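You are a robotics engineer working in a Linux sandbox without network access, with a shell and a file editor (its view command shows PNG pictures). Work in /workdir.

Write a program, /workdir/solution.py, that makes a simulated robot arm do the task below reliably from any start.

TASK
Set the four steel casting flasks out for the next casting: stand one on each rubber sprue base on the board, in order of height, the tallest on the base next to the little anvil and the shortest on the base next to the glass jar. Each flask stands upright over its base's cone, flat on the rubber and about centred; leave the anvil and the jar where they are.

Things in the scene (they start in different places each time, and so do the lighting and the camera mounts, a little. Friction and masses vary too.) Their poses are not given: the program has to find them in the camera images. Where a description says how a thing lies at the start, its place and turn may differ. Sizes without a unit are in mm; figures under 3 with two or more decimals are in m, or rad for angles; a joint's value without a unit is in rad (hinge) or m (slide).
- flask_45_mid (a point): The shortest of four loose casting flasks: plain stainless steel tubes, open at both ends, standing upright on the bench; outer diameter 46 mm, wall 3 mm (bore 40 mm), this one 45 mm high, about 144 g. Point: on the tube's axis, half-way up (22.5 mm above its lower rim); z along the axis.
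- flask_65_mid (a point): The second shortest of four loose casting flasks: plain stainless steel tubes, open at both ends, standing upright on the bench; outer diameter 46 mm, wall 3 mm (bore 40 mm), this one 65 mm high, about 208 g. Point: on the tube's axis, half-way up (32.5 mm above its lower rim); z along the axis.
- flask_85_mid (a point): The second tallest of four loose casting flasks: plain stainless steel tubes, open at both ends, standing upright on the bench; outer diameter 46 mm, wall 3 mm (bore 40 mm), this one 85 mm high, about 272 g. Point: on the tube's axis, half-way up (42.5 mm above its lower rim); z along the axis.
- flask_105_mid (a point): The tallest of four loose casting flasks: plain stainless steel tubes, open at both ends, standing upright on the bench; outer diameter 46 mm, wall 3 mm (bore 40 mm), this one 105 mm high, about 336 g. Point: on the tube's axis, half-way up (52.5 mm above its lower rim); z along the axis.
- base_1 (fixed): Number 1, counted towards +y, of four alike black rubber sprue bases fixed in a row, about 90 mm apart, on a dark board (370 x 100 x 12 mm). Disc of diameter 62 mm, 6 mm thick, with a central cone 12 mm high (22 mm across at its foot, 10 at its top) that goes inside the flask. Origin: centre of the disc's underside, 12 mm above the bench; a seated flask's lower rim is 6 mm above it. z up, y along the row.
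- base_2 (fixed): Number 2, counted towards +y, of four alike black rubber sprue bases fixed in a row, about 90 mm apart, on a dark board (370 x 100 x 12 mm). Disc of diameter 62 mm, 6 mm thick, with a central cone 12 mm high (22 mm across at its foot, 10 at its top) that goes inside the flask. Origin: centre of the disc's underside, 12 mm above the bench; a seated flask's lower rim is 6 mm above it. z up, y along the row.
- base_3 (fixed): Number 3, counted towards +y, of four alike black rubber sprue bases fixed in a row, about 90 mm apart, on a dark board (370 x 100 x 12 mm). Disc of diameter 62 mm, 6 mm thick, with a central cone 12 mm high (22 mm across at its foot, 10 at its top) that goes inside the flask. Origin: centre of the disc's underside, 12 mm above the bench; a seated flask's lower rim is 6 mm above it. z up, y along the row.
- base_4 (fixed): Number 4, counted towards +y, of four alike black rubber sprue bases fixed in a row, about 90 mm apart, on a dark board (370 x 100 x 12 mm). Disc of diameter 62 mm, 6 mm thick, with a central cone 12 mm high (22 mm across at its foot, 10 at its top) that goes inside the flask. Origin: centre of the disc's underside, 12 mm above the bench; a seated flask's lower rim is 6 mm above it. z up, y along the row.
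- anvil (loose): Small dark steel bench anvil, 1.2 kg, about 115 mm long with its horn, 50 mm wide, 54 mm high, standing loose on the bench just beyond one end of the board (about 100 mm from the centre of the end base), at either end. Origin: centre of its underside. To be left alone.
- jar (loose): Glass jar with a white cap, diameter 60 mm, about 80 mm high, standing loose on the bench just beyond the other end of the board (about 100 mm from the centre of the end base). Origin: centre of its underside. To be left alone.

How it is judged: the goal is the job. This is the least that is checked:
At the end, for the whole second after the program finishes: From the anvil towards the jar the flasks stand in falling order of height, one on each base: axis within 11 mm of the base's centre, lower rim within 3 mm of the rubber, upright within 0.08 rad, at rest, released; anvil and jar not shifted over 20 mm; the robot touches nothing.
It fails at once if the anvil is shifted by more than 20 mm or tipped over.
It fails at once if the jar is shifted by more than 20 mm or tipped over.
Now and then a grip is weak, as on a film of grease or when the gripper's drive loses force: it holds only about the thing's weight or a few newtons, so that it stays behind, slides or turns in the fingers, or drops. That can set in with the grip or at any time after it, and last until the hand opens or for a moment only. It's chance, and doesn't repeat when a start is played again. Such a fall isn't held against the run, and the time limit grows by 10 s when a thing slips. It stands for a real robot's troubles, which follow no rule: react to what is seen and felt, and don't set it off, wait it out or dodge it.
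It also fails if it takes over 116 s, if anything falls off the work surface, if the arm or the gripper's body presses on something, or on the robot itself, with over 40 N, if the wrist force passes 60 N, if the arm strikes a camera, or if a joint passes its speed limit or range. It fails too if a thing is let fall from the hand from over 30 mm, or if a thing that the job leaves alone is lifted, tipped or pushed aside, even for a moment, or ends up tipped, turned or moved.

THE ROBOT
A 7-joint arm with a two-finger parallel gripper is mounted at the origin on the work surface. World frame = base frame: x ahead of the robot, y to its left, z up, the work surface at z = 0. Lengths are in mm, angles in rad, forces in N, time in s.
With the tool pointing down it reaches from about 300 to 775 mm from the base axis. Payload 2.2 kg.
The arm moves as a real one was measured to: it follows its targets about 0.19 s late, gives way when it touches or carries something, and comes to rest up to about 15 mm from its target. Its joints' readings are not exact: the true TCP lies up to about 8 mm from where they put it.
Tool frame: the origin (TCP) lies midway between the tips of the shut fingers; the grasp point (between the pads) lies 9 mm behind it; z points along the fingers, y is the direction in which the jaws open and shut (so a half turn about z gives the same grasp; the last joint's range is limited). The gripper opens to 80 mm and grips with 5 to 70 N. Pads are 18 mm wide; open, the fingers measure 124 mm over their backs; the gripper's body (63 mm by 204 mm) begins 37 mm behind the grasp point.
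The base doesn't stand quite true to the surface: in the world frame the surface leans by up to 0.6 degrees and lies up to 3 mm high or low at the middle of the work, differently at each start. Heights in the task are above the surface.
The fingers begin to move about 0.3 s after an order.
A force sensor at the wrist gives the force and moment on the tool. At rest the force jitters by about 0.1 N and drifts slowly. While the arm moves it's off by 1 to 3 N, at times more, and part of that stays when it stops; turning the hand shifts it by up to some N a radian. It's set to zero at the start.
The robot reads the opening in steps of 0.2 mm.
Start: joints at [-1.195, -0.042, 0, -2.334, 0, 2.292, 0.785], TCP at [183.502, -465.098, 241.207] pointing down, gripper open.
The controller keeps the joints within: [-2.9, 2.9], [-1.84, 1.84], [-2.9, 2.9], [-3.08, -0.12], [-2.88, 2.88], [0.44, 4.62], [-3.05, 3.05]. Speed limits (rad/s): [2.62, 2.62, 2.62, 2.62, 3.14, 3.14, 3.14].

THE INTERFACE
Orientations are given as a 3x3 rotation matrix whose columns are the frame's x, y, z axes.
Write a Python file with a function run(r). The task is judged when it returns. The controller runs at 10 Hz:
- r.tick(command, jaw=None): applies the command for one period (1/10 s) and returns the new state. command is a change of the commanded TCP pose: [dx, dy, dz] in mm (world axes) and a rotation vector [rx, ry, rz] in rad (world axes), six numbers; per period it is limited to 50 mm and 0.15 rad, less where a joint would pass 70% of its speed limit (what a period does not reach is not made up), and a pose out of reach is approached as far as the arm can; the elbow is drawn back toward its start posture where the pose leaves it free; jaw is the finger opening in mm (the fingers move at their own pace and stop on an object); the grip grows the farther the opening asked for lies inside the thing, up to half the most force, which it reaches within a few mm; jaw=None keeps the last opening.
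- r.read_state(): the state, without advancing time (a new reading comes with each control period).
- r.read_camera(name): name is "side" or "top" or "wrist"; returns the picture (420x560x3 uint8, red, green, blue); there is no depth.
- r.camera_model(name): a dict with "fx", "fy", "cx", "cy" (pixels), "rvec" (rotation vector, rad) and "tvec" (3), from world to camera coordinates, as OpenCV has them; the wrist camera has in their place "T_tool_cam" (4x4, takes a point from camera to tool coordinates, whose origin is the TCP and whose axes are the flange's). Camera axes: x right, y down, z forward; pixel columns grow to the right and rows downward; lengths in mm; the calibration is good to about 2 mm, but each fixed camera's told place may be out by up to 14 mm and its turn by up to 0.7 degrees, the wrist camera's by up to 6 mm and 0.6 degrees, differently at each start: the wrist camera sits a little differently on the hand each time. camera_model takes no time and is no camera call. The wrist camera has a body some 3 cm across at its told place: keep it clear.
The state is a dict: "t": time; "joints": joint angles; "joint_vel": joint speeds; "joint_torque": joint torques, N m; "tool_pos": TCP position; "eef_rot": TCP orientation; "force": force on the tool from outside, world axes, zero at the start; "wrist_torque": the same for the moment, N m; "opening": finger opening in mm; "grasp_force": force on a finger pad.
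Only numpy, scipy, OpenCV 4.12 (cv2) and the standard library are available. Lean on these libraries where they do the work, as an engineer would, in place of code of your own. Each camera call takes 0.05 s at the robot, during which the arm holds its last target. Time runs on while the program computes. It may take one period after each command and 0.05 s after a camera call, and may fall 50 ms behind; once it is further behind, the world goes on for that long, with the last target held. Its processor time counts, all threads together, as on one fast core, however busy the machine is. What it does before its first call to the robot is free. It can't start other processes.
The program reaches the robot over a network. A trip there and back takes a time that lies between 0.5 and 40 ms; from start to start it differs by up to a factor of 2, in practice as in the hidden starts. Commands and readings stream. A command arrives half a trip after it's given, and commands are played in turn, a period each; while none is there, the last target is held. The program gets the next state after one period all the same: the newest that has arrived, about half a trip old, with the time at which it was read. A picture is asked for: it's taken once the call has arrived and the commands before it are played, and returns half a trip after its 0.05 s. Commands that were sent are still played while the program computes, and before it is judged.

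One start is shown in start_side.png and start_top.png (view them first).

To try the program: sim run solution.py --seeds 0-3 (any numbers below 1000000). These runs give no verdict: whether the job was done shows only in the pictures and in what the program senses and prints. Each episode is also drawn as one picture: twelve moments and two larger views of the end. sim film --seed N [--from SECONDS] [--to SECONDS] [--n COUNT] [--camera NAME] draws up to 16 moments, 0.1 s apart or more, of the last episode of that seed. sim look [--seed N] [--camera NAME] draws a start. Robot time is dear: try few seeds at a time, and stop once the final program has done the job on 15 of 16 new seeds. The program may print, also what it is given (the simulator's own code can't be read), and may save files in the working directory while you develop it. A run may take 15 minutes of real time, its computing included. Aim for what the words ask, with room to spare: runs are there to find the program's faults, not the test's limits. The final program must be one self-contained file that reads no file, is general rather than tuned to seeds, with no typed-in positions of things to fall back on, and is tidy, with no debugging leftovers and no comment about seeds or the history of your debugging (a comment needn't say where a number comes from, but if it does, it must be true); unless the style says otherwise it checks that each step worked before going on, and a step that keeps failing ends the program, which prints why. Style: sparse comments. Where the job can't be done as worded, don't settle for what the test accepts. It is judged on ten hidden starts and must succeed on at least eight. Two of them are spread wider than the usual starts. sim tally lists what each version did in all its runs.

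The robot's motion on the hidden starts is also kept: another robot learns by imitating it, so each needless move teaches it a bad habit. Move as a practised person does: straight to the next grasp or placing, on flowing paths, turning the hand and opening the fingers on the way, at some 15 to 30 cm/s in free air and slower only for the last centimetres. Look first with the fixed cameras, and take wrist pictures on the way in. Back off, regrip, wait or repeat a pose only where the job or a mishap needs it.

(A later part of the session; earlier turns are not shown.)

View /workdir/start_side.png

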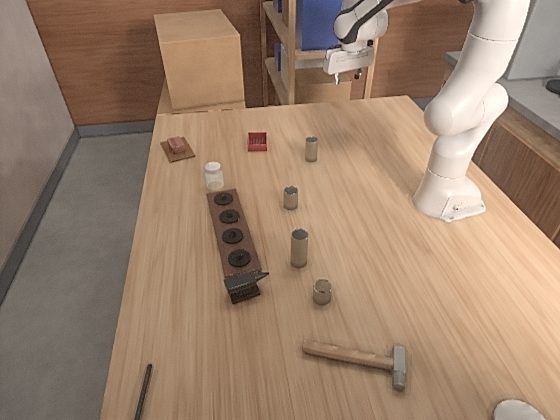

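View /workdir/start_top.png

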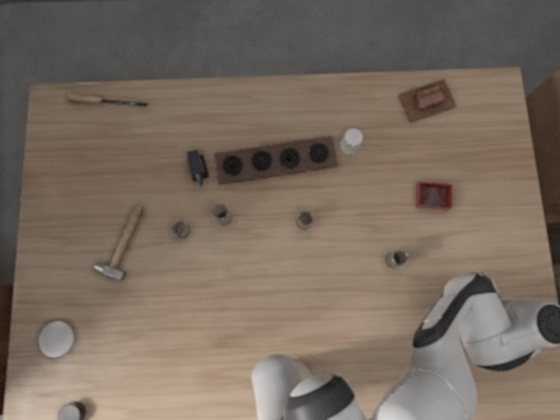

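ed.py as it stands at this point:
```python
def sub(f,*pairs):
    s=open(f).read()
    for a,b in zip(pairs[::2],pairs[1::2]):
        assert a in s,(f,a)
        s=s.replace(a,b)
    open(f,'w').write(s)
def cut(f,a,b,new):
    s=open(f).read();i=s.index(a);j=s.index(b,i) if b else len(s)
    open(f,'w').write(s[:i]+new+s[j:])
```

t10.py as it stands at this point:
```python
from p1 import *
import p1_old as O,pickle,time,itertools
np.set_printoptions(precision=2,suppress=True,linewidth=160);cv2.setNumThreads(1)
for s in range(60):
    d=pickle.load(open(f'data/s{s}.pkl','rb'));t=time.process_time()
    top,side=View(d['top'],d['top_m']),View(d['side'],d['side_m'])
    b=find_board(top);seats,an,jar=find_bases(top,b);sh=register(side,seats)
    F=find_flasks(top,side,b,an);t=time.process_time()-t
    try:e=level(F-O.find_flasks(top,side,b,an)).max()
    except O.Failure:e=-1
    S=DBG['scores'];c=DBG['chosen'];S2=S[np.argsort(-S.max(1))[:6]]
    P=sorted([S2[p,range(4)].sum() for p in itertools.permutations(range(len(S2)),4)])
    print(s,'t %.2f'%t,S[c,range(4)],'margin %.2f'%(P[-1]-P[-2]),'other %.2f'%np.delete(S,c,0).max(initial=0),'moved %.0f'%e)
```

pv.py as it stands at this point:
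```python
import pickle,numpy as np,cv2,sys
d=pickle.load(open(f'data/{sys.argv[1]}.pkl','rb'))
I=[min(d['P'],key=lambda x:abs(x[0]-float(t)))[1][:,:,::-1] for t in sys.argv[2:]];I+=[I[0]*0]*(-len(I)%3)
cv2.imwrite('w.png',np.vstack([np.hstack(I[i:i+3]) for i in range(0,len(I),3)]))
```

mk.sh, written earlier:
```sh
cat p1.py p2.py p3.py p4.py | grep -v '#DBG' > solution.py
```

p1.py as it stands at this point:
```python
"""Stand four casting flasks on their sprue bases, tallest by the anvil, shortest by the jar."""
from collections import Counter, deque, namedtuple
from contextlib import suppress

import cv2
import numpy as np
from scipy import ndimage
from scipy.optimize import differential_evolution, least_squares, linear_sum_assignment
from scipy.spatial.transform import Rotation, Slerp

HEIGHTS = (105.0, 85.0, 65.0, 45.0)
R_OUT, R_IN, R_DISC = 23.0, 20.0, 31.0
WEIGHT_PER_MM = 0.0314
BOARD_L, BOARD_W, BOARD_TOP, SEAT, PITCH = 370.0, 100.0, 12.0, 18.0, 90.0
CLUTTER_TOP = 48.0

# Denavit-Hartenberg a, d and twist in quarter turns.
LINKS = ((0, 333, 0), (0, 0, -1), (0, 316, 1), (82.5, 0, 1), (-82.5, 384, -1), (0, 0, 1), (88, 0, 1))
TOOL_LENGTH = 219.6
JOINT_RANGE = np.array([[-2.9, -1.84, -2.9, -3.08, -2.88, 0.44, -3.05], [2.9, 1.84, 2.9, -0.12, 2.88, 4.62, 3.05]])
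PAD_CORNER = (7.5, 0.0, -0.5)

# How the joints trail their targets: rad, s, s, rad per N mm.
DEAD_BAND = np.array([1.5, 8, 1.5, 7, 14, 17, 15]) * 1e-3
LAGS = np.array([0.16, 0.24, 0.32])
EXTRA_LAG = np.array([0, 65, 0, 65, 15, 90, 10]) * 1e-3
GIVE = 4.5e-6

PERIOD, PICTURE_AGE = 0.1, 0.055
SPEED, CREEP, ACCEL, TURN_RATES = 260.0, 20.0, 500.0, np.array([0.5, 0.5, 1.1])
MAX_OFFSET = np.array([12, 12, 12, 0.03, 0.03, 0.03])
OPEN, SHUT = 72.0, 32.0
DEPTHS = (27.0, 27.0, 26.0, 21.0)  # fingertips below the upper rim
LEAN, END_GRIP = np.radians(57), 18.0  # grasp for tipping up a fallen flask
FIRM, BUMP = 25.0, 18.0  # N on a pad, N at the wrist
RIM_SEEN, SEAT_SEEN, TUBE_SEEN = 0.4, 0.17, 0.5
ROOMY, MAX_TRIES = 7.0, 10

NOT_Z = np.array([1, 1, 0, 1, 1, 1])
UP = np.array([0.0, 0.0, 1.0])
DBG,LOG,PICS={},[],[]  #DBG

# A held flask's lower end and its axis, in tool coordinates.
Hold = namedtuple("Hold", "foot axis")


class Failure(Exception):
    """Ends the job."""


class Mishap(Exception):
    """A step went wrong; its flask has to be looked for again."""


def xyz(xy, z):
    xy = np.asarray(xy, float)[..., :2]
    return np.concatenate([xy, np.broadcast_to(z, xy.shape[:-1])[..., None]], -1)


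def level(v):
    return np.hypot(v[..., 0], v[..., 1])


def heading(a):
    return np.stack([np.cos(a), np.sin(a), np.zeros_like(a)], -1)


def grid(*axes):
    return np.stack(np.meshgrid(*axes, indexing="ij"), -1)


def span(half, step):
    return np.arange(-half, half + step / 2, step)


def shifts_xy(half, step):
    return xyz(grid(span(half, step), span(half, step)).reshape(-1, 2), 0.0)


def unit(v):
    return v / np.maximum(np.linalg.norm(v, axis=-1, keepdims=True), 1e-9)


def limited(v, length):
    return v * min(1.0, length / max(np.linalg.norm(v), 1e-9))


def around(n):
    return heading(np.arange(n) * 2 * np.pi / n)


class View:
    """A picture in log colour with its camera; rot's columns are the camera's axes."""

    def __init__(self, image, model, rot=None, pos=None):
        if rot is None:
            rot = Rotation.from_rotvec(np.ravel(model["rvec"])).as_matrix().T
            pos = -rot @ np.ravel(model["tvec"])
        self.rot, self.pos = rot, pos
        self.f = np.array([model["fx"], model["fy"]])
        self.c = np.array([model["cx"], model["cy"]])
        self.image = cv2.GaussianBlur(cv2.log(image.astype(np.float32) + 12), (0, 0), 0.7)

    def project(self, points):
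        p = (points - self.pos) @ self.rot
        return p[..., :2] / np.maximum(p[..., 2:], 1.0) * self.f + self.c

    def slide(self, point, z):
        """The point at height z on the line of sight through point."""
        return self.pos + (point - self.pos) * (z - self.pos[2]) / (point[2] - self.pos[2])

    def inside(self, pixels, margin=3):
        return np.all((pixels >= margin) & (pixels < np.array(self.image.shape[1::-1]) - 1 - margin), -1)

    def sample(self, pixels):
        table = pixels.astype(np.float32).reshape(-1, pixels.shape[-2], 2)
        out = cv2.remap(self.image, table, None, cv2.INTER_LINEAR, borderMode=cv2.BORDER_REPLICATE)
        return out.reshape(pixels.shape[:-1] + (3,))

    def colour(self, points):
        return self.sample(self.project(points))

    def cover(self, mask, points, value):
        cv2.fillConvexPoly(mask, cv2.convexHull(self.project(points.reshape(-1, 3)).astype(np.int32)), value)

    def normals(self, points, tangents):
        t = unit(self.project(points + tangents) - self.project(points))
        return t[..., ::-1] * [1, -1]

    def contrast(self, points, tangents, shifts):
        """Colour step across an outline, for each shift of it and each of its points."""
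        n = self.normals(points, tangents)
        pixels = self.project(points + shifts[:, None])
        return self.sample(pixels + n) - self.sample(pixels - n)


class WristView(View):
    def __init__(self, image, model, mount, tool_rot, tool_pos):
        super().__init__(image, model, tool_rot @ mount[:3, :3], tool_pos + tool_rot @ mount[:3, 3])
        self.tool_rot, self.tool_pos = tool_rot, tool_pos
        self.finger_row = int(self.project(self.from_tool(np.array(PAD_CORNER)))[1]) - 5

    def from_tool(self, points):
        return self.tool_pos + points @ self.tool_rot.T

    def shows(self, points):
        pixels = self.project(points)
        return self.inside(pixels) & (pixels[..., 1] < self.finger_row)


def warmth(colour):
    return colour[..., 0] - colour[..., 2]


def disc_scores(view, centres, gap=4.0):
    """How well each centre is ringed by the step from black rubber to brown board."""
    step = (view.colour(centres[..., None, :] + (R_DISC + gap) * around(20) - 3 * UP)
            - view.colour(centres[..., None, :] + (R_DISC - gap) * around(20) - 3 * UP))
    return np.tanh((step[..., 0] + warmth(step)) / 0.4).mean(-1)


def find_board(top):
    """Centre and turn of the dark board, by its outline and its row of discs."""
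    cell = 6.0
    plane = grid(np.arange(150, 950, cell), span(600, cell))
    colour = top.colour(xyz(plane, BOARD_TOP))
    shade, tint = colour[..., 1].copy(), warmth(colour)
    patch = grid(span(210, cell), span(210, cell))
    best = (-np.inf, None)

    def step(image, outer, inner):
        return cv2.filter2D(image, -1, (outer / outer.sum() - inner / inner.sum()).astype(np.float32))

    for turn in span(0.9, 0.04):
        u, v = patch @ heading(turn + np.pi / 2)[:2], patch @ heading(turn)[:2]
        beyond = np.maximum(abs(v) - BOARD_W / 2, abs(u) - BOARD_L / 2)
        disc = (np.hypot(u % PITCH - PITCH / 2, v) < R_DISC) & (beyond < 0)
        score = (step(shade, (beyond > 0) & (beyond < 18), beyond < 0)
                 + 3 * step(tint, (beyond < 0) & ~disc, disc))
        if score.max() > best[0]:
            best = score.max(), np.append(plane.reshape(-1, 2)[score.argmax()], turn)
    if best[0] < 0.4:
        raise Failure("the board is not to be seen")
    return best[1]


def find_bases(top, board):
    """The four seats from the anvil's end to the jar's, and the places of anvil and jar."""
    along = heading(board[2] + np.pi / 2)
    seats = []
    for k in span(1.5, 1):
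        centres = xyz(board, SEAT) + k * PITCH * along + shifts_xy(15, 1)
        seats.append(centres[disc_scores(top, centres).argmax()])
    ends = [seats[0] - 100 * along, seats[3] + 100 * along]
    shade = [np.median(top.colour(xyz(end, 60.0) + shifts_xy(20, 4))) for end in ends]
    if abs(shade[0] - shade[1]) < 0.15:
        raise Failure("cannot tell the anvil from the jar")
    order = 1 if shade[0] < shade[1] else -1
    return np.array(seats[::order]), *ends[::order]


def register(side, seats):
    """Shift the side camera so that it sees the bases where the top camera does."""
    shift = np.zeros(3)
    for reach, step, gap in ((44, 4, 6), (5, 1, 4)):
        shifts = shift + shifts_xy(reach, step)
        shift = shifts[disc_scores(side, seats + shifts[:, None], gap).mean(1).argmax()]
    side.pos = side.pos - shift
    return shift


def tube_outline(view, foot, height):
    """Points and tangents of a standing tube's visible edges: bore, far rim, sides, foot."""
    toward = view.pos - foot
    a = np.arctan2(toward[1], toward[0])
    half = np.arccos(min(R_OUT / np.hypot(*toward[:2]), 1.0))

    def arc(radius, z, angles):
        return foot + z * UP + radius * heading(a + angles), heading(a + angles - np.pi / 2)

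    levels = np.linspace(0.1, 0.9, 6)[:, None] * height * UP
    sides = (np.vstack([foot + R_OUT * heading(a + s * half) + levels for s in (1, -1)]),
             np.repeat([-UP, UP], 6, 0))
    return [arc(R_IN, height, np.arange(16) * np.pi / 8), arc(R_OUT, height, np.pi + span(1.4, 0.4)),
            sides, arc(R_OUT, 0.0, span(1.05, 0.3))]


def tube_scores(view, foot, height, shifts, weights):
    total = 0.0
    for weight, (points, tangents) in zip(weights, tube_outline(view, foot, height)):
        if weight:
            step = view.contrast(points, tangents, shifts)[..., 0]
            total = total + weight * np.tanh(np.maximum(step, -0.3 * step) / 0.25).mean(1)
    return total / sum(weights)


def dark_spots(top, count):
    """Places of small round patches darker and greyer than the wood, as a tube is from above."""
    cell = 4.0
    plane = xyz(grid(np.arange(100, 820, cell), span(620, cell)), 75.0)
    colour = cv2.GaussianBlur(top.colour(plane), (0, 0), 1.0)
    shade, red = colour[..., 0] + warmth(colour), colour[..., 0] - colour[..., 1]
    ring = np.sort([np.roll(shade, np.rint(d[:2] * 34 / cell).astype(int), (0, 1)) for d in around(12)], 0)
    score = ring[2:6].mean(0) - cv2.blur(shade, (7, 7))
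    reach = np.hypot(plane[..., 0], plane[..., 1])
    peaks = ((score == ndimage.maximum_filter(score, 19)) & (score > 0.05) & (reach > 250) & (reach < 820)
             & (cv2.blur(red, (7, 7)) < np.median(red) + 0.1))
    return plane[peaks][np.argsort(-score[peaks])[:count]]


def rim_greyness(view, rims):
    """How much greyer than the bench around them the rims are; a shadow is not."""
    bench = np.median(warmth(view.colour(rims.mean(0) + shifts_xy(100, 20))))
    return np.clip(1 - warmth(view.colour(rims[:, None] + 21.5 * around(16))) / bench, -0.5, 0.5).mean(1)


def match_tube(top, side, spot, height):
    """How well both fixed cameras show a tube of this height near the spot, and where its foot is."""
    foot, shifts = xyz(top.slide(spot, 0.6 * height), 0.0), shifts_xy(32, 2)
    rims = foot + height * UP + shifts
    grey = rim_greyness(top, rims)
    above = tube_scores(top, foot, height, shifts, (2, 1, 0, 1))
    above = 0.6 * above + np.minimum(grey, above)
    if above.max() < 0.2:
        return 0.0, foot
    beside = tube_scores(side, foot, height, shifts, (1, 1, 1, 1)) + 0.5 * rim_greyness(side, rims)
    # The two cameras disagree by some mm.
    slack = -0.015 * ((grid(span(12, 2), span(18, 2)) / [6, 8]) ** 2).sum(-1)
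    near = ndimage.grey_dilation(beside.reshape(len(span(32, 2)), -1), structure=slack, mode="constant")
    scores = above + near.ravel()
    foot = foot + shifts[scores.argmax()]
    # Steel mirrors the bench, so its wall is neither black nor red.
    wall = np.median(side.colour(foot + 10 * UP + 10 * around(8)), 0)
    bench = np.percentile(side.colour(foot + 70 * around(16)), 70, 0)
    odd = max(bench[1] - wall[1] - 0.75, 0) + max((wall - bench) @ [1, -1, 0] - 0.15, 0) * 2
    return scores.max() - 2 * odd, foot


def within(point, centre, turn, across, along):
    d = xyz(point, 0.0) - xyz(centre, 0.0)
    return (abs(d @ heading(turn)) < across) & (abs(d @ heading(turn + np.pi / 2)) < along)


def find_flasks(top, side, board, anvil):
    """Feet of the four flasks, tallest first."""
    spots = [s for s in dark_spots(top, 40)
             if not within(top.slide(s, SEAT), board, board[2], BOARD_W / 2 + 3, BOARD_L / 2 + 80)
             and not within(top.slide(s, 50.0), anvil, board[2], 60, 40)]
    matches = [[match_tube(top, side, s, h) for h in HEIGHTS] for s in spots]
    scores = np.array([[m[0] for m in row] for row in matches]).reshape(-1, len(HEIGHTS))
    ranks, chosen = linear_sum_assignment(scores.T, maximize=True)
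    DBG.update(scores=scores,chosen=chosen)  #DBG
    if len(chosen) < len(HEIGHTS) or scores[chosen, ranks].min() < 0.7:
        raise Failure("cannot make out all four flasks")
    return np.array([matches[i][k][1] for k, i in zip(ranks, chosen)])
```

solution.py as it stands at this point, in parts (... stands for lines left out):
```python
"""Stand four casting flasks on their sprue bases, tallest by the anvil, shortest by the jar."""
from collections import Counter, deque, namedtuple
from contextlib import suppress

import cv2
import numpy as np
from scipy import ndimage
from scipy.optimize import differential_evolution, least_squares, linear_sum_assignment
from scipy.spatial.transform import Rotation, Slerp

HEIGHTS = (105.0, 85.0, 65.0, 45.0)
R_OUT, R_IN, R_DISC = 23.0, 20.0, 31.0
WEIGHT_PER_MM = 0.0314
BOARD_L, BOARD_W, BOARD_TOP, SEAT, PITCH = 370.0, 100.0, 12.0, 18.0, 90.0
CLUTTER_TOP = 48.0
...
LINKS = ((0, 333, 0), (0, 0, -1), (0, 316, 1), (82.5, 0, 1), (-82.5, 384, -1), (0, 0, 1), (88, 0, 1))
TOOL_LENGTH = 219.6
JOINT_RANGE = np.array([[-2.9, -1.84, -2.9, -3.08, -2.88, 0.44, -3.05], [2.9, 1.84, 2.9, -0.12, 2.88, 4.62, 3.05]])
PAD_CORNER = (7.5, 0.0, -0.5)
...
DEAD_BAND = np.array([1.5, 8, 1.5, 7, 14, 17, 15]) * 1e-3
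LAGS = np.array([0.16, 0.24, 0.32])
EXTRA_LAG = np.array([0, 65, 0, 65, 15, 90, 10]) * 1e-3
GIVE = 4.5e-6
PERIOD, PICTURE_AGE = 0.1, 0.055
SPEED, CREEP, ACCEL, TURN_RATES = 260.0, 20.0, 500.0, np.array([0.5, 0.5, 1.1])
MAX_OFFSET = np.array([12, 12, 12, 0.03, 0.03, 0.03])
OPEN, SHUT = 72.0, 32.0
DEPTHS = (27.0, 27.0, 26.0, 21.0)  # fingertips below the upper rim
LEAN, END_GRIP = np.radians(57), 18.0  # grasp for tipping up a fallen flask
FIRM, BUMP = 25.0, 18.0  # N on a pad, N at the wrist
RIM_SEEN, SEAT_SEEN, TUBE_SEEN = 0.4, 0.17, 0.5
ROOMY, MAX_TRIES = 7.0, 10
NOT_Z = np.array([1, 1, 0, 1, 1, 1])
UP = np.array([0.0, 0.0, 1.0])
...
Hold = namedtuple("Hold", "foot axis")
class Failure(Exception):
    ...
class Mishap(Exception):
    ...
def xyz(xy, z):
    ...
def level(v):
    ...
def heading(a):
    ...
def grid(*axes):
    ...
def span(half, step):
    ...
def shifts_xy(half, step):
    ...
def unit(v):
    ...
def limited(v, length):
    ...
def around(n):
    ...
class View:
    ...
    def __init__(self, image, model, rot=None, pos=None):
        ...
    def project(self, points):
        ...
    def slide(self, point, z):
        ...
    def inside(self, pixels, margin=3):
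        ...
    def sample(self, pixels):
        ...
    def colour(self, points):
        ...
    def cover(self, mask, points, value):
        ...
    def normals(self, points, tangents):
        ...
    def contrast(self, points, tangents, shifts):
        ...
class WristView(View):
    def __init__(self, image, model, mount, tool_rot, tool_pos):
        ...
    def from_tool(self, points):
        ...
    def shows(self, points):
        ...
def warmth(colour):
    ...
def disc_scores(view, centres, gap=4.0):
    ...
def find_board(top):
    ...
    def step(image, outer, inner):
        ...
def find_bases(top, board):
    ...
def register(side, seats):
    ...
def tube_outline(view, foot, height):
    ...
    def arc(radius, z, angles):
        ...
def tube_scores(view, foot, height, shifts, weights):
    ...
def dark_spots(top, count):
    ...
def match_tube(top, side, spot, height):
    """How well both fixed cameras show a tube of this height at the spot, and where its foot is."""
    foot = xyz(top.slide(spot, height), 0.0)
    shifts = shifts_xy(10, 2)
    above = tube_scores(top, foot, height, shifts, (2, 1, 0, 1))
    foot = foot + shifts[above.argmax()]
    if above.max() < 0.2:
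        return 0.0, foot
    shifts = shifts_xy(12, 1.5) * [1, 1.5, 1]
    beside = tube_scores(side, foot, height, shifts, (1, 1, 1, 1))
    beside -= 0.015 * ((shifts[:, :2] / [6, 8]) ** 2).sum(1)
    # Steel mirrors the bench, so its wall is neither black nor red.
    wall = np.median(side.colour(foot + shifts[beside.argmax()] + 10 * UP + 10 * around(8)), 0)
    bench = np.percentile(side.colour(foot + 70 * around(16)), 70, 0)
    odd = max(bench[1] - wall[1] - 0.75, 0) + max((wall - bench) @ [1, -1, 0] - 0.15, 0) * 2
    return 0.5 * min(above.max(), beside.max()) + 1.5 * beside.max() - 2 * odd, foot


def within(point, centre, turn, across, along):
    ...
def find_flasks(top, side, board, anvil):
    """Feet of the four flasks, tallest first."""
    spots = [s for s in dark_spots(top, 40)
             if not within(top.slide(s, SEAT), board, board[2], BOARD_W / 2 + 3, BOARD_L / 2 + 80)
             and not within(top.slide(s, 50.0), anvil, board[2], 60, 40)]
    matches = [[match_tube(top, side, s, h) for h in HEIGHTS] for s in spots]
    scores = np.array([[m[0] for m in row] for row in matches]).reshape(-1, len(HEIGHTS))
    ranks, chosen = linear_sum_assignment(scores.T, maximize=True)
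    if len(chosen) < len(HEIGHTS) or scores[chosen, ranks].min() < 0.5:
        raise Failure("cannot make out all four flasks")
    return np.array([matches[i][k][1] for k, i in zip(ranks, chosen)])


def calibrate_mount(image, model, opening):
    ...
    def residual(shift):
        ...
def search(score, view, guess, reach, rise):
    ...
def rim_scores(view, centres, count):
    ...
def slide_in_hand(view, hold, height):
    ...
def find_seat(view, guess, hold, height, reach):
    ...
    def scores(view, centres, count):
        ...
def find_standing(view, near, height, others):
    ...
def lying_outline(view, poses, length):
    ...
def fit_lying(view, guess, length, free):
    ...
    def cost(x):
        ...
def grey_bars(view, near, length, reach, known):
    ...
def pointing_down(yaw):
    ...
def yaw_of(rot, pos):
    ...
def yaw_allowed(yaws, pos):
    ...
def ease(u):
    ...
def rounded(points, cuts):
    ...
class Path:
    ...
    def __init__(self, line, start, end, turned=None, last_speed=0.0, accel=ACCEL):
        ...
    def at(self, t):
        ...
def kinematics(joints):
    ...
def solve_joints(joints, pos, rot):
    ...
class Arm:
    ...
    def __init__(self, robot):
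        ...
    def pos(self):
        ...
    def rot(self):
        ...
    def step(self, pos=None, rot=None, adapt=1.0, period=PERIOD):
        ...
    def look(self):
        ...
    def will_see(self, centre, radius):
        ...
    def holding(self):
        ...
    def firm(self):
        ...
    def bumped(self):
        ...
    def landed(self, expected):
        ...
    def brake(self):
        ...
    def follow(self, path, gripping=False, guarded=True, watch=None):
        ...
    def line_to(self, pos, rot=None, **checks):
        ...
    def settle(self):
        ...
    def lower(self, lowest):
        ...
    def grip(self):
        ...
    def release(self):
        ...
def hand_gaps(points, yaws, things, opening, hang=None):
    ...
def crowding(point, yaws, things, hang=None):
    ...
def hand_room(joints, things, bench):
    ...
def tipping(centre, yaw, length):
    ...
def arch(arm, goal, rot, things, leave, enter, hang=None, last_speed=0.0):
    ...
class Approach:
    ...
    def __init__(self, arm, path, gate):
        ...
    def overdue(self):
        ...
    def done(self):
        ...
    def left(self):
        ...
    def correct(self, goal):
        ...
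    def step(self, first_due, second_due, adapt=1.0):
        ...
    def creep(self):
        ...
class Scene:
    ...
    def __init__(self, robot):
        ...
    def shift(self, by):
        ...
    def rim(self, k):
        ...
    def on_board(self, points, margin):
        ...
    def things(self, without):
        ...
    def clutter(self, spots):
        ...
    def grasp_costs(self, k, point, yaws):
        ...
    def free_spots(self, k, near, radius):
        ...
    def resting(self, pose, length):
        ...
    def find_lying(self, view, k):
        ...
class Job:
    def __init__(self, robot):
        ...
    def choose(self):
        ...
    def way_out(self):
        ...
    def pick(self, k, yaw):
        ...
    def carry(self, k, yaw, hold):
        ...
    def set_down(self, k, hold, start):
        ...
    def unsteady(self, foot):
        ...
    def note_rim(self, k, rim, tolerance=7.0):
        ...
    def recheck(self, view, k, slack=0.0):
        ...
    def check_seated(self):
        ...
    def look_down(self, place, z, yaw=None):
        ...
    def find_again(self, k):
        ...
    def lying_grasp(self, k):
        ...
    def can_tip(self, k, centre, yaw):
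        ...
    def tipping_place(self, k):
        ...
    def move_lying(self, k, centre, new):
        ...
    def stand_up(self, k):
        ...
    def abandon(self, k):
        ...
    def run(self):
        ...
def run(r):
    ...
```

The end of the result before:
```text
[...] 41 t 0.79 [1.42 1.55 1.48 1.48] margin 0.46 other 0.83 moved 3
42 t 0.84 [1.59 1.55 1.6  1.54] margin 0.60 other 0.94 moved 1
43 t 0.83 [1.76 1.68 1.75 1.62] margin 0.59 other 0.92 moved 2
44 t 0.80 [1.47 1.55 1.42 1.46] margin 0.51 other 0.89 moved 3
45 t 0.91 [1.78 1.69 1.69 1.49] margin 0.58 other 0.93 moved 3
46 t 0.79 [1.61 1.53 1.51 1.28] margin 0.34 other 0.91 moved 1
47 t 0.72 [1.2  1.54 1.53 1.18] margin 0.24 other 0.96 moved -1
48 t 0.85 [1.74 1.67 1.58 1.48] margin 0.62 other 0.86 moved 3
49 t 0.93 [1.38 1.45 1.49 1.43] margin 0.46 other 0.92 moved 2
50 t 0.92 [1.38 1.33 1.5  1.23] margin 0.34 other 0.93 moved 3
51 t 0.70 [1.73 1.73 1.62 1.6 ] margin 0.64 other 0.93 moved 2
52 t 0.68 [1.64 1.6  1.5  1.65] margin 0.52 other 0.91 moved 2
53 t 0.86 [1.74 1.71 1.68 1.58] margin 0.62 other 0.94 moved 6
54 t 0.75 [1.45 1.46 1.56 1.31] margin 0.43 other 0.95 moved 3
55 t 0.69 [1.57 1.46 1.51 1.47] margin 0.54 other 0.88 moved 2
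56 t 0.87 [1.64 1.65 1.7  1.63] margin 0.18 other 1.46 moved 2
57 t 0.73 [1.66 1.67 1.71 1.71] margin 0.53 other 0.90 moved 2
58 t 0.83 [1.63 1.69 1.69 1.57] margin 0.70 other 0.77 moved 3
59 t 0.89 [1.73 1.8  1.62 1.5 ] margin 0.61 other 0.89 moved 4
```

```bash
cd /workdir; python3 - <<'E'
from ed import *
sub('p1.py',"    foot, shifts = xyz(top.slide(spot, 0.6 * height), 0.0), shifts_xy(32, 2)\n","    foot, patch = xyz(top.slide(spot, 0.6 * height), 0.0), grid(span(20, 2), span(30, 3))\n    shifts = xyz(patch.reshape(-1, 2), 0.0)\n",
"span(12, 2), span(18, 2)","span(12, 2), span(18, 3)","beside.reshape(len(span(32, 2)), -1)","beside.reshape(patch.shape[:2])","above.max() < 0.2","above.max() < 0.27",
"    return scores.max() - 2 * odd, foot","    return min(scores.max(), 3 * near.flat[scores.argmax()]) - 2 * odd, foot",
"    ranks, chosen =","""    feet = [row[best][1] for row, best in zip(matches, scores.argmax(1))]
    for i, j in combinations(np.argsort(-scores.max(1)), 2):
        if level(feet[i] - feet[j]) < 2 * R_OUT:
            scores[j] = 0.0
    ranks, chosen =""","import suppress\n","import suppress\nfrom itertools import combinations\n")
E
OMP_NUM_THREADS=1 python3 t10.py | awk '{for(i=1;i<=NF;i++) if($i=="margin") m=$(i+1); if(m<0.36||$NF>7) print}'; bash mk.sh; python3 -m pyflakes solution.py; grep -n -e DBG -e LOG -e pickle solution.py; sim run solution.py --seeds 1000-1003
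```

```text
9 t 0.49 [1.41 1.51 1.43 1.5 ] margin 0.26 other 0.82 moved 1
10 t 0.44 [1.37 1.39 1.36 1.18] margin 0.32 other 0.85 moved 2
30 t 0.49 [1.46 1.54 1.43 1.32] margin 0.31 other 0.93 moved 4
46 t 0.47 [1.61 1.53 1.49 1.27] margin 0.33 other 0.90 moved 2
50 t 0.51 [1.36 1.32 1.5  1.23] margin 0.35 other 0.88 moved 2
seed 1000: ran (33.33 s, 0.34 s of it while the program computed)
  peaks (forces smoothed over 0.04 s; joint_speed as a share of its limit): {'wrist_N': 7.6, 'joint_speed': 0.33}
  printed:
    All four flasks stand on their bases, [3.4 3.2 1.9 1.1] mm off centre.
seed 1001: ran (33.68 s, 0.29 s of it while the program computed)
  peaks (forces smoothed over 0.04 s; joint_speed as a share of its limit): {'wrist_N': 5.05, 'joint_speed': 0.34}
  printed:
    All four flasks stand on their bases, [0.8 1.7 2.5 2.1] mm off centre.
seed 1002: ran (32.13 s, 0.33 s of it while the program computed)
  peaks (forces smoothed over 0.04 s; joint_speed as a share of its limit): {'wrist_N': 5.64, 'joint_speed': 0.36}
  printed:
    All four flasks stand on their bases, [0.9 1.8 1.2 2.4] mm off centre.
seed 1003: ran (32.45 s, 0.43 s of it while the program computed)
  peaks (forces smoothed over 0.04 s; joint_speed as a share of its limit): {'wrist_N': 7.06, 'joint_speed': 0.35}
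  printed:
    All four flasks stand on their bases, [1.6 1.  1.9 1.2] mm off centre.
seed 1000 drawn, picture: /workdir/pics/film_100_1000.png
seed 1001 drawn, picture: /workdir/pics/film_100_1001.png
seed 1002 drawn, picture: /workdir/pics/film_100_1002.png
seed 1003 drawn, picture: /workdir/pics/film_100_1003.png
4 run
```

View /workdir/pics/film_100_1000.png

```bash
cd /workdir; sim run solution.py --seeds 1004-1009 | grep -v -e drawn -e printed
```

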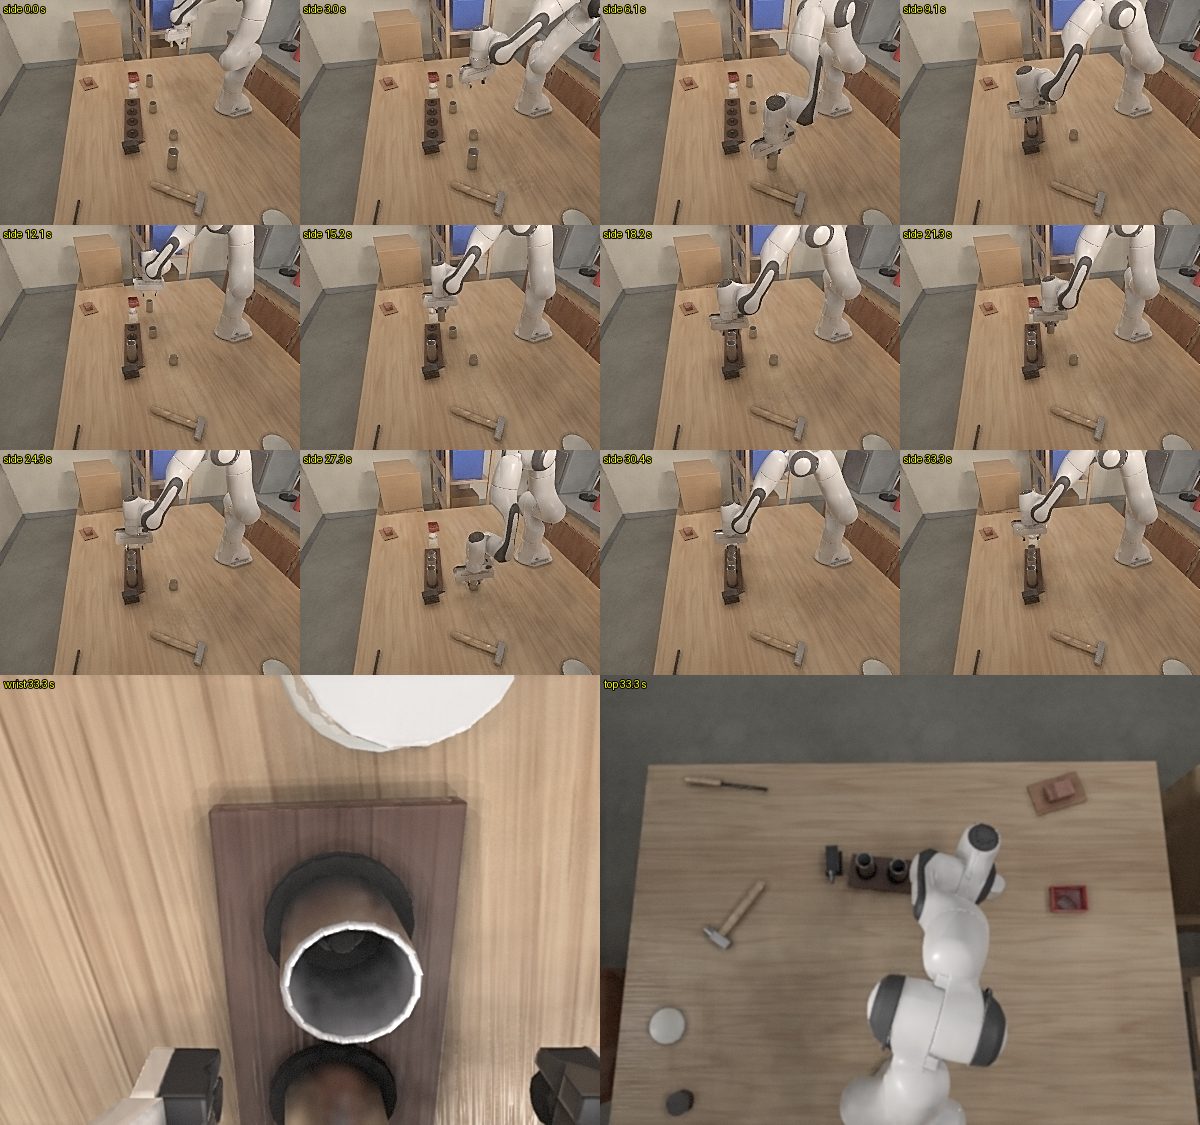

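```text
seed 1004: ran (32.26 s, 0.47 s of it while the program computed)
  peaks (forces smoothed over 0.04 s; joint_speed as a share of its limit): {'wrist_N': 4.86, 'joint_speed': 0.33}
    All four flasks stand on their bases, [1.2 4.1 0.6 4.6] mm off centre.
seed 1005: ran (30.7 s, 0.47 s of it while the program computed)
  peaks (forces smoothed over 0.04 s; joint_speed as a share of its limit): {'wrist_N': 4.04, 'joint_speed': 0.35}
    All four flasks stand on their bases, [0.6 1.3 1.9 0.9] mm off centre.
seed 1006: ran (32.67 s, 0.48 s of it while the program computed)
  peaks (forces smoothed over 0.04 s; joint_speed as a share of its limit): {'wrist_N': 6.45, 'joint_speed': 0.31}
    All four flasks stand on their bases, [2.7 1.8 1.8 0.6] mm off centre.
seed 1007: ran (32.84 s, 0.35 s of it while the program computed)
  peaks (forces smoothed over 0.04 s; joint_speed as a share of its limit): {'wrist_N': 4.57, 'joint_speed': 0.43}
    All four flasks stand on their bases, [4.1 3.2 2.9 1.9] mm off centre.
seed 1008: ran (34.42 s, 0.39 s of it while the program computed)
  peaks (forces smoothed over 0.04 s; joint_speed as a share of its limit): {'wrist_N': 6.37, 'joint_speed': 0.36}
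    All four flasks stand on their bases, [2.9 4.8 2.4 2.9] mm off centre.
seed 1009: ran (33.31 s, 0.47 s of it while the program computed)
  peaks (forces smoothed over 0.04 s; joint_speed as a share of its limit): {'wrist_N': 4.85, 'joint_speed': 0.35}
    All four flasks stand on their bases, [3.  4.1 2.2 2.1] mm off centre.
6 run
```

```bash
cd /workdir; sim run solution.py --seeds 1010-1015 | grep -v -e drawn -e printed; python3 - <<'E'
import cv2,glob,numpy as np
I=[]
for s in range(1000,1016):
    f=cv2.imread(glob.glob(f'pics/film_*_{s}.png')[0])
    c=lambda y,x:cv2.resize(f[y+65:y+195,x+95:x+175],None,fx=2.5,fy=2.5,interpolation=cv2.INTER_CUBIC)
    i=np.hstack([c(0,0),c(450,900),cv2.resize(f[675:,200:480],(202,325))]);cv2.putText(i,str(s),(3,18),0,.6,(0,255,255),2);I.append(i)
cv2.imwrite('z.png',np.vstack([np.hstack(I[i:i+4]) for i in range(0,16,4)]))
E
sim tally | tail -40
```

View /workdir/z.png

```text
seed 1010: ran (31.04 s, 0.35 s of it while the program computed)
  peaks (forces smoothed over 0.04 s; joint_speed as a share of its limit): {'wrist_N': 5.97, 'joint_speed': 0.31}
    All four flasks stand on their bases, [1.1 6.2 4.3 1.3] mm off centre.
seed 1011: ran (29.93 s, 0.35 s of it while the program computed)
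  peaks (forces smoothed over 0.04 s; joint_speed as a share of its limit): {'wrist_N': 5.17, 'joint_speed': 0.42}
    All four flasks stand on their bases, [1.3 4.5 2.1 1.4] mm off centre.
seed 1012: ran (34.34 s, 0.33 s of it while the program computed)
  peaks (forces smoothed over 0.04 s; joint_speed as a share of its limit): {'wrist_N': 5.08, 'joint_speed': 0.32}
    All four flasks stand on their bases, [1.4 3.7 1.1 2.3] mm off centre.
seed 1013: ran (30.74 s, 0.35 s of it while the program computed)
  peaks (forces smoothed over 0.04 s; joint_speed as a share of its limit): {'wrist_N': 5.35, 'joint_speed': 0.4}
    All four flasks stand on their bases, [1.8 2.5 1.1 0.6] mm off centre.
seed 1014: ran (31.62 s, 0.43 s of it while the program computed)
  peaks (forces smoothed over 0.04 s; joint_speed as a share of its limit): {'wrist_N': 7.33, 'joint_speed': 0.33}
    All four flasks stand on their bases, [4.7 2.5 2.8 1.3] mm off centre.
seed 1015: ran (31.95 s, 0.36 s of it while the program computed)
  peaks (forces smoothed over 0.04 s; joint_speed as a share of its limit): {'wrist_N': 8.1, 'joint_speed': 0.38}
    All four flasks stand on their bases, [3.8 5.1 2.1 3.3] mm off centre.
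6 run
versions 1-13: 85 runs
version 14, devinj.py: 1 runs, on seeds 14; peak wrist force 7 N, highest fall 38 mm, largest shift of a thing to be left alone 0 mm
version 15, devinj.py: 1 runs, on seeds 12; peak wrist force 4 N, highest fall 25 mm, largest shift of a thing to be left alone 0 mm
version 16, devinj.py: 1 runs, on seeds 15; peak wrist force 22 N, highest fall 31 mm, largest shift of a thing to be left alone 0 mm
version 17, devinj.py: 1 runs, on seeds 16; peak wrist force 7 N, highest fall 60 mm, largest shift of a thing to be left alone 0 mm
version 18, devinj.py: 1 runs, on seeds 1; peak wrist force 8 N, highest fall 32 mm, largest shift of a thing to be left alone 0 mm
version 19, devinj.py: 1 runs, on seeds 17; peak wrist force 6 N, highest fall 39 mm, largest shift of a thing to be left alone 16 mm
version 20, devinj.py: 1 runs, on seeds 15; peak wrist force 4 N, highest fall 28 mm, largest shift of a thing to be left alone 0 mm
version 21, devinj.py: 1 runs, on seeds 4; peak wrist force 9 N, highest fall 35 mm, largest shift of a thing to be left alone 0 mm
version 22, devinj.py: 1 runs, on seeds 15; peak wrist force 10 N, highest fall 27 mm, largest shift of a thing to be left alone 0 mm
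version 23, devinj.py: 1 runs, on seeds 12; peak wrist force 9 N, highest fall 34 mm, largest shift of a thing to be left alone 0 mm
version 24, devinj.py: 1 runs, on seeds 5; peak wrist force 10 N, highest fall 25 mm, largest shift of a thing to be left alone 0 mm
version 25, solution.py as it stands: 16 runs, on seeds 1000-1015; peak wrist force 8 N, highest fall 0 mm, largest shift of a thing to be left alone 0 mm
```

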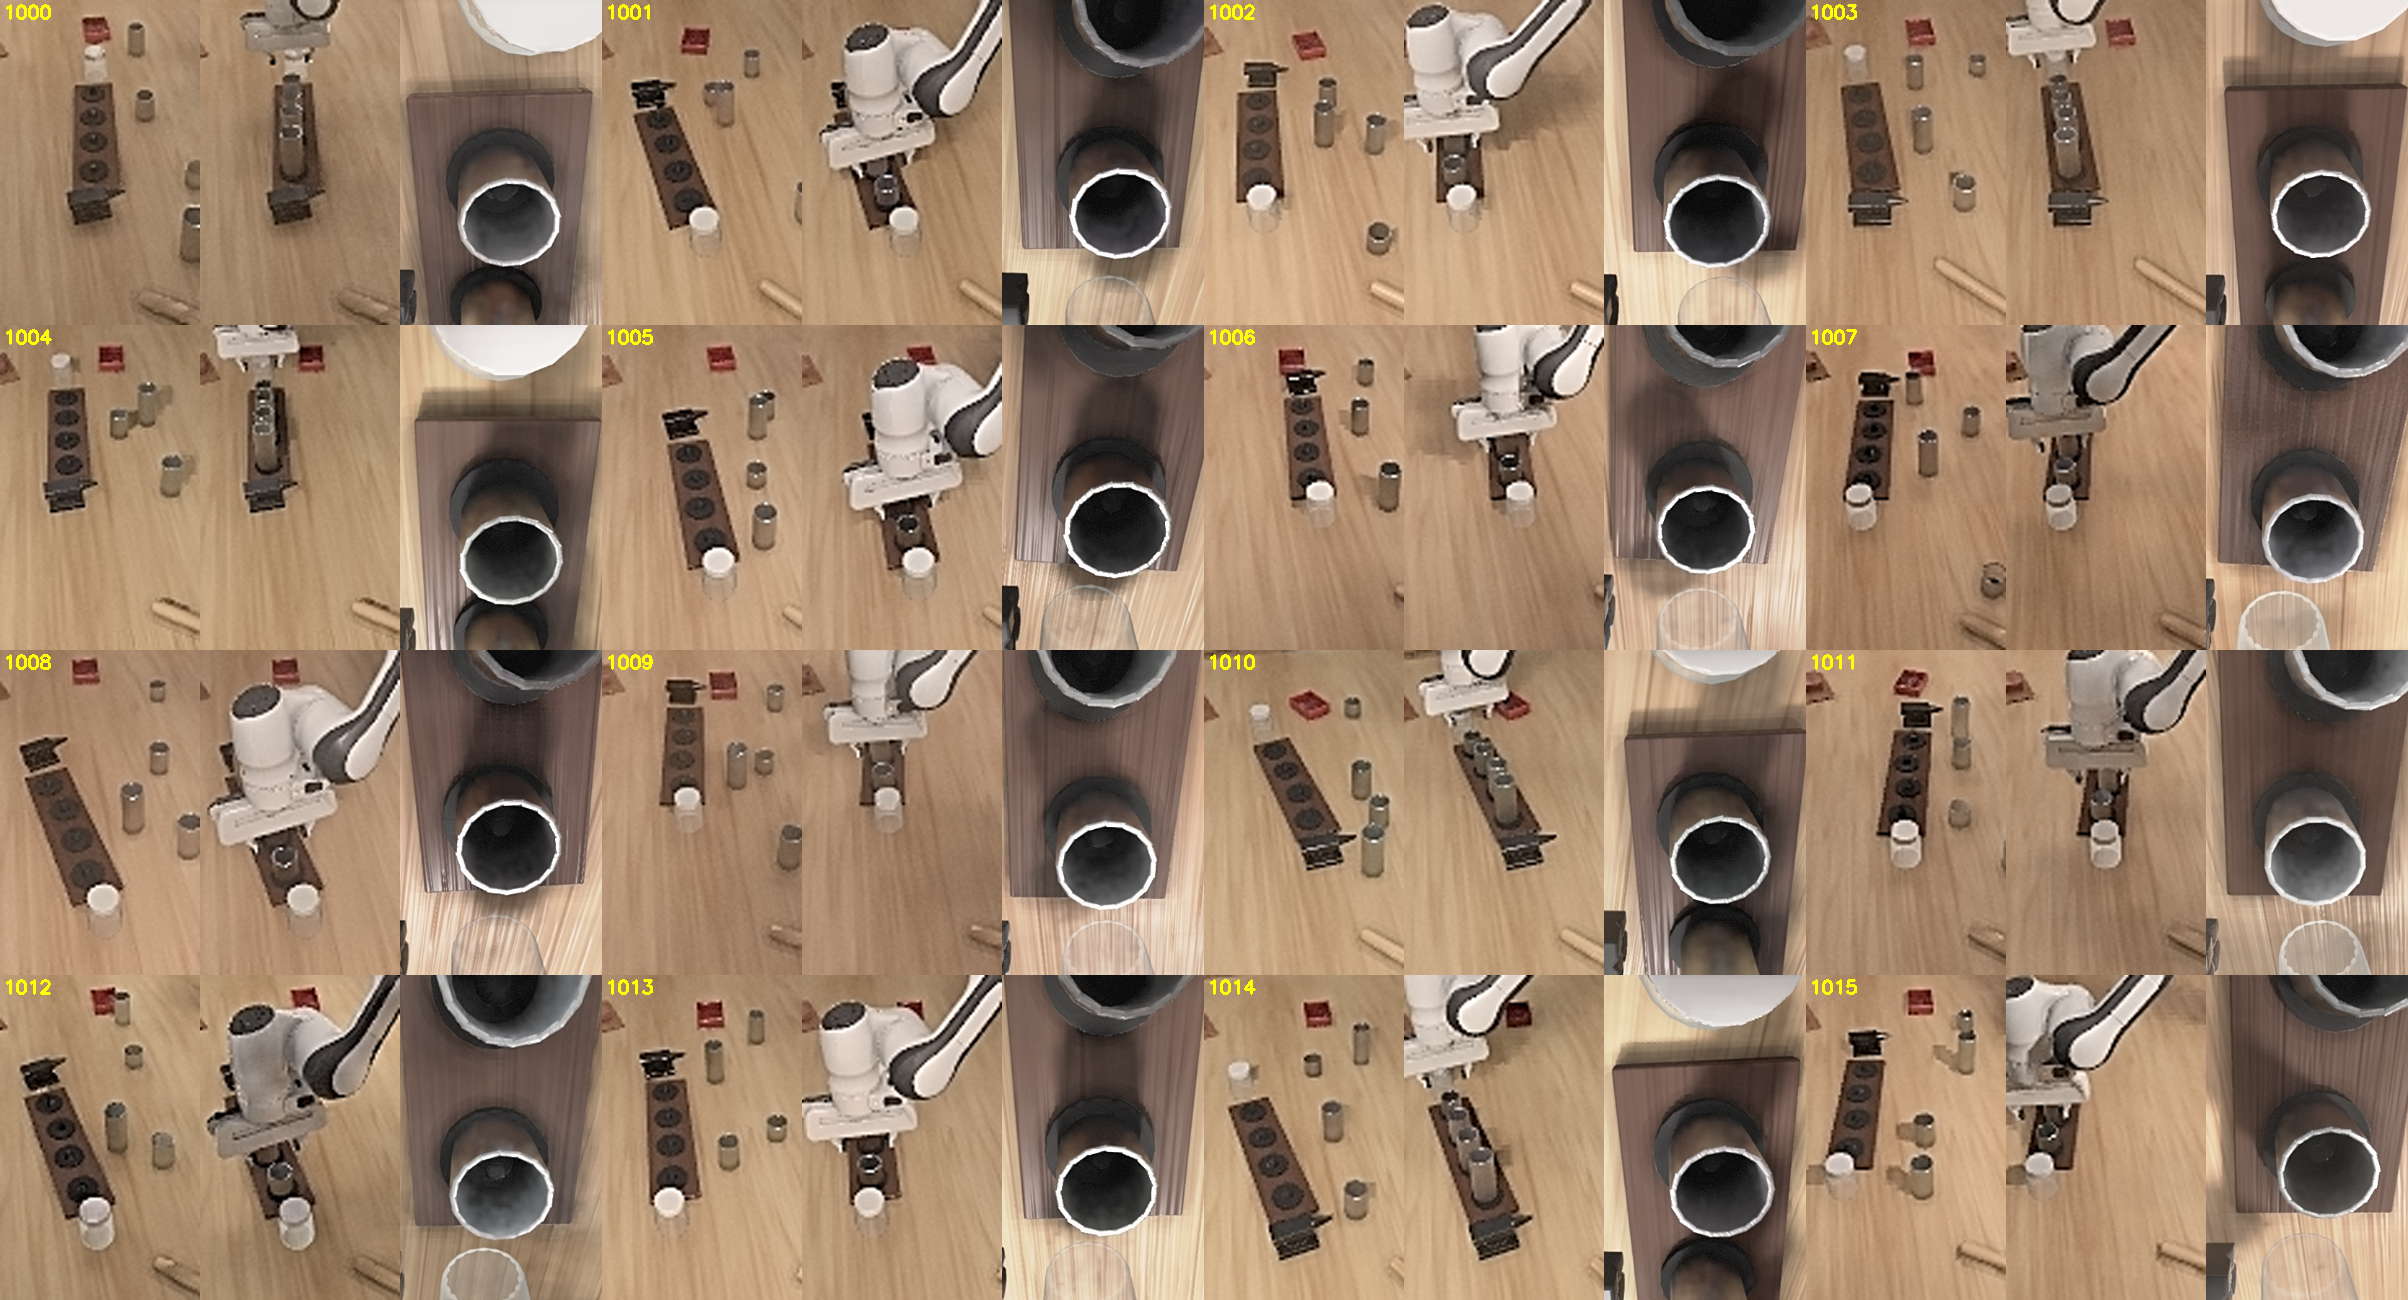

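```bash
cd /workdir; f=$(sim film --seed 17 --from 14.0 --to 15.5 --n 16 --camera side | awk '{print $2}'); g=$(sim film --seed 17 --from 16 --to 59 --n 16 --camera side | awk '{print $2}'); python3 -c "
import cv2,numpy as np
R=[]
for f in ('$f','$g'):
    f=cv2.imread(f);I=[cv2.resize(f[y*225+60:y*225+130,x*300+105:x*300+165],None,fx=4,fy=4,interpolation=cv2.INTER_CUBIC) for y in range(4) for x in range(4)];R+=[np.hstack(I[:8]),np.hstack(I[8:])]
cv2.imwrite('z.png',np.vstack(R))"; python3 pv.py r17 7.2 9.3 16.7 19.2 22.2 45
```

View /workdir/z.png

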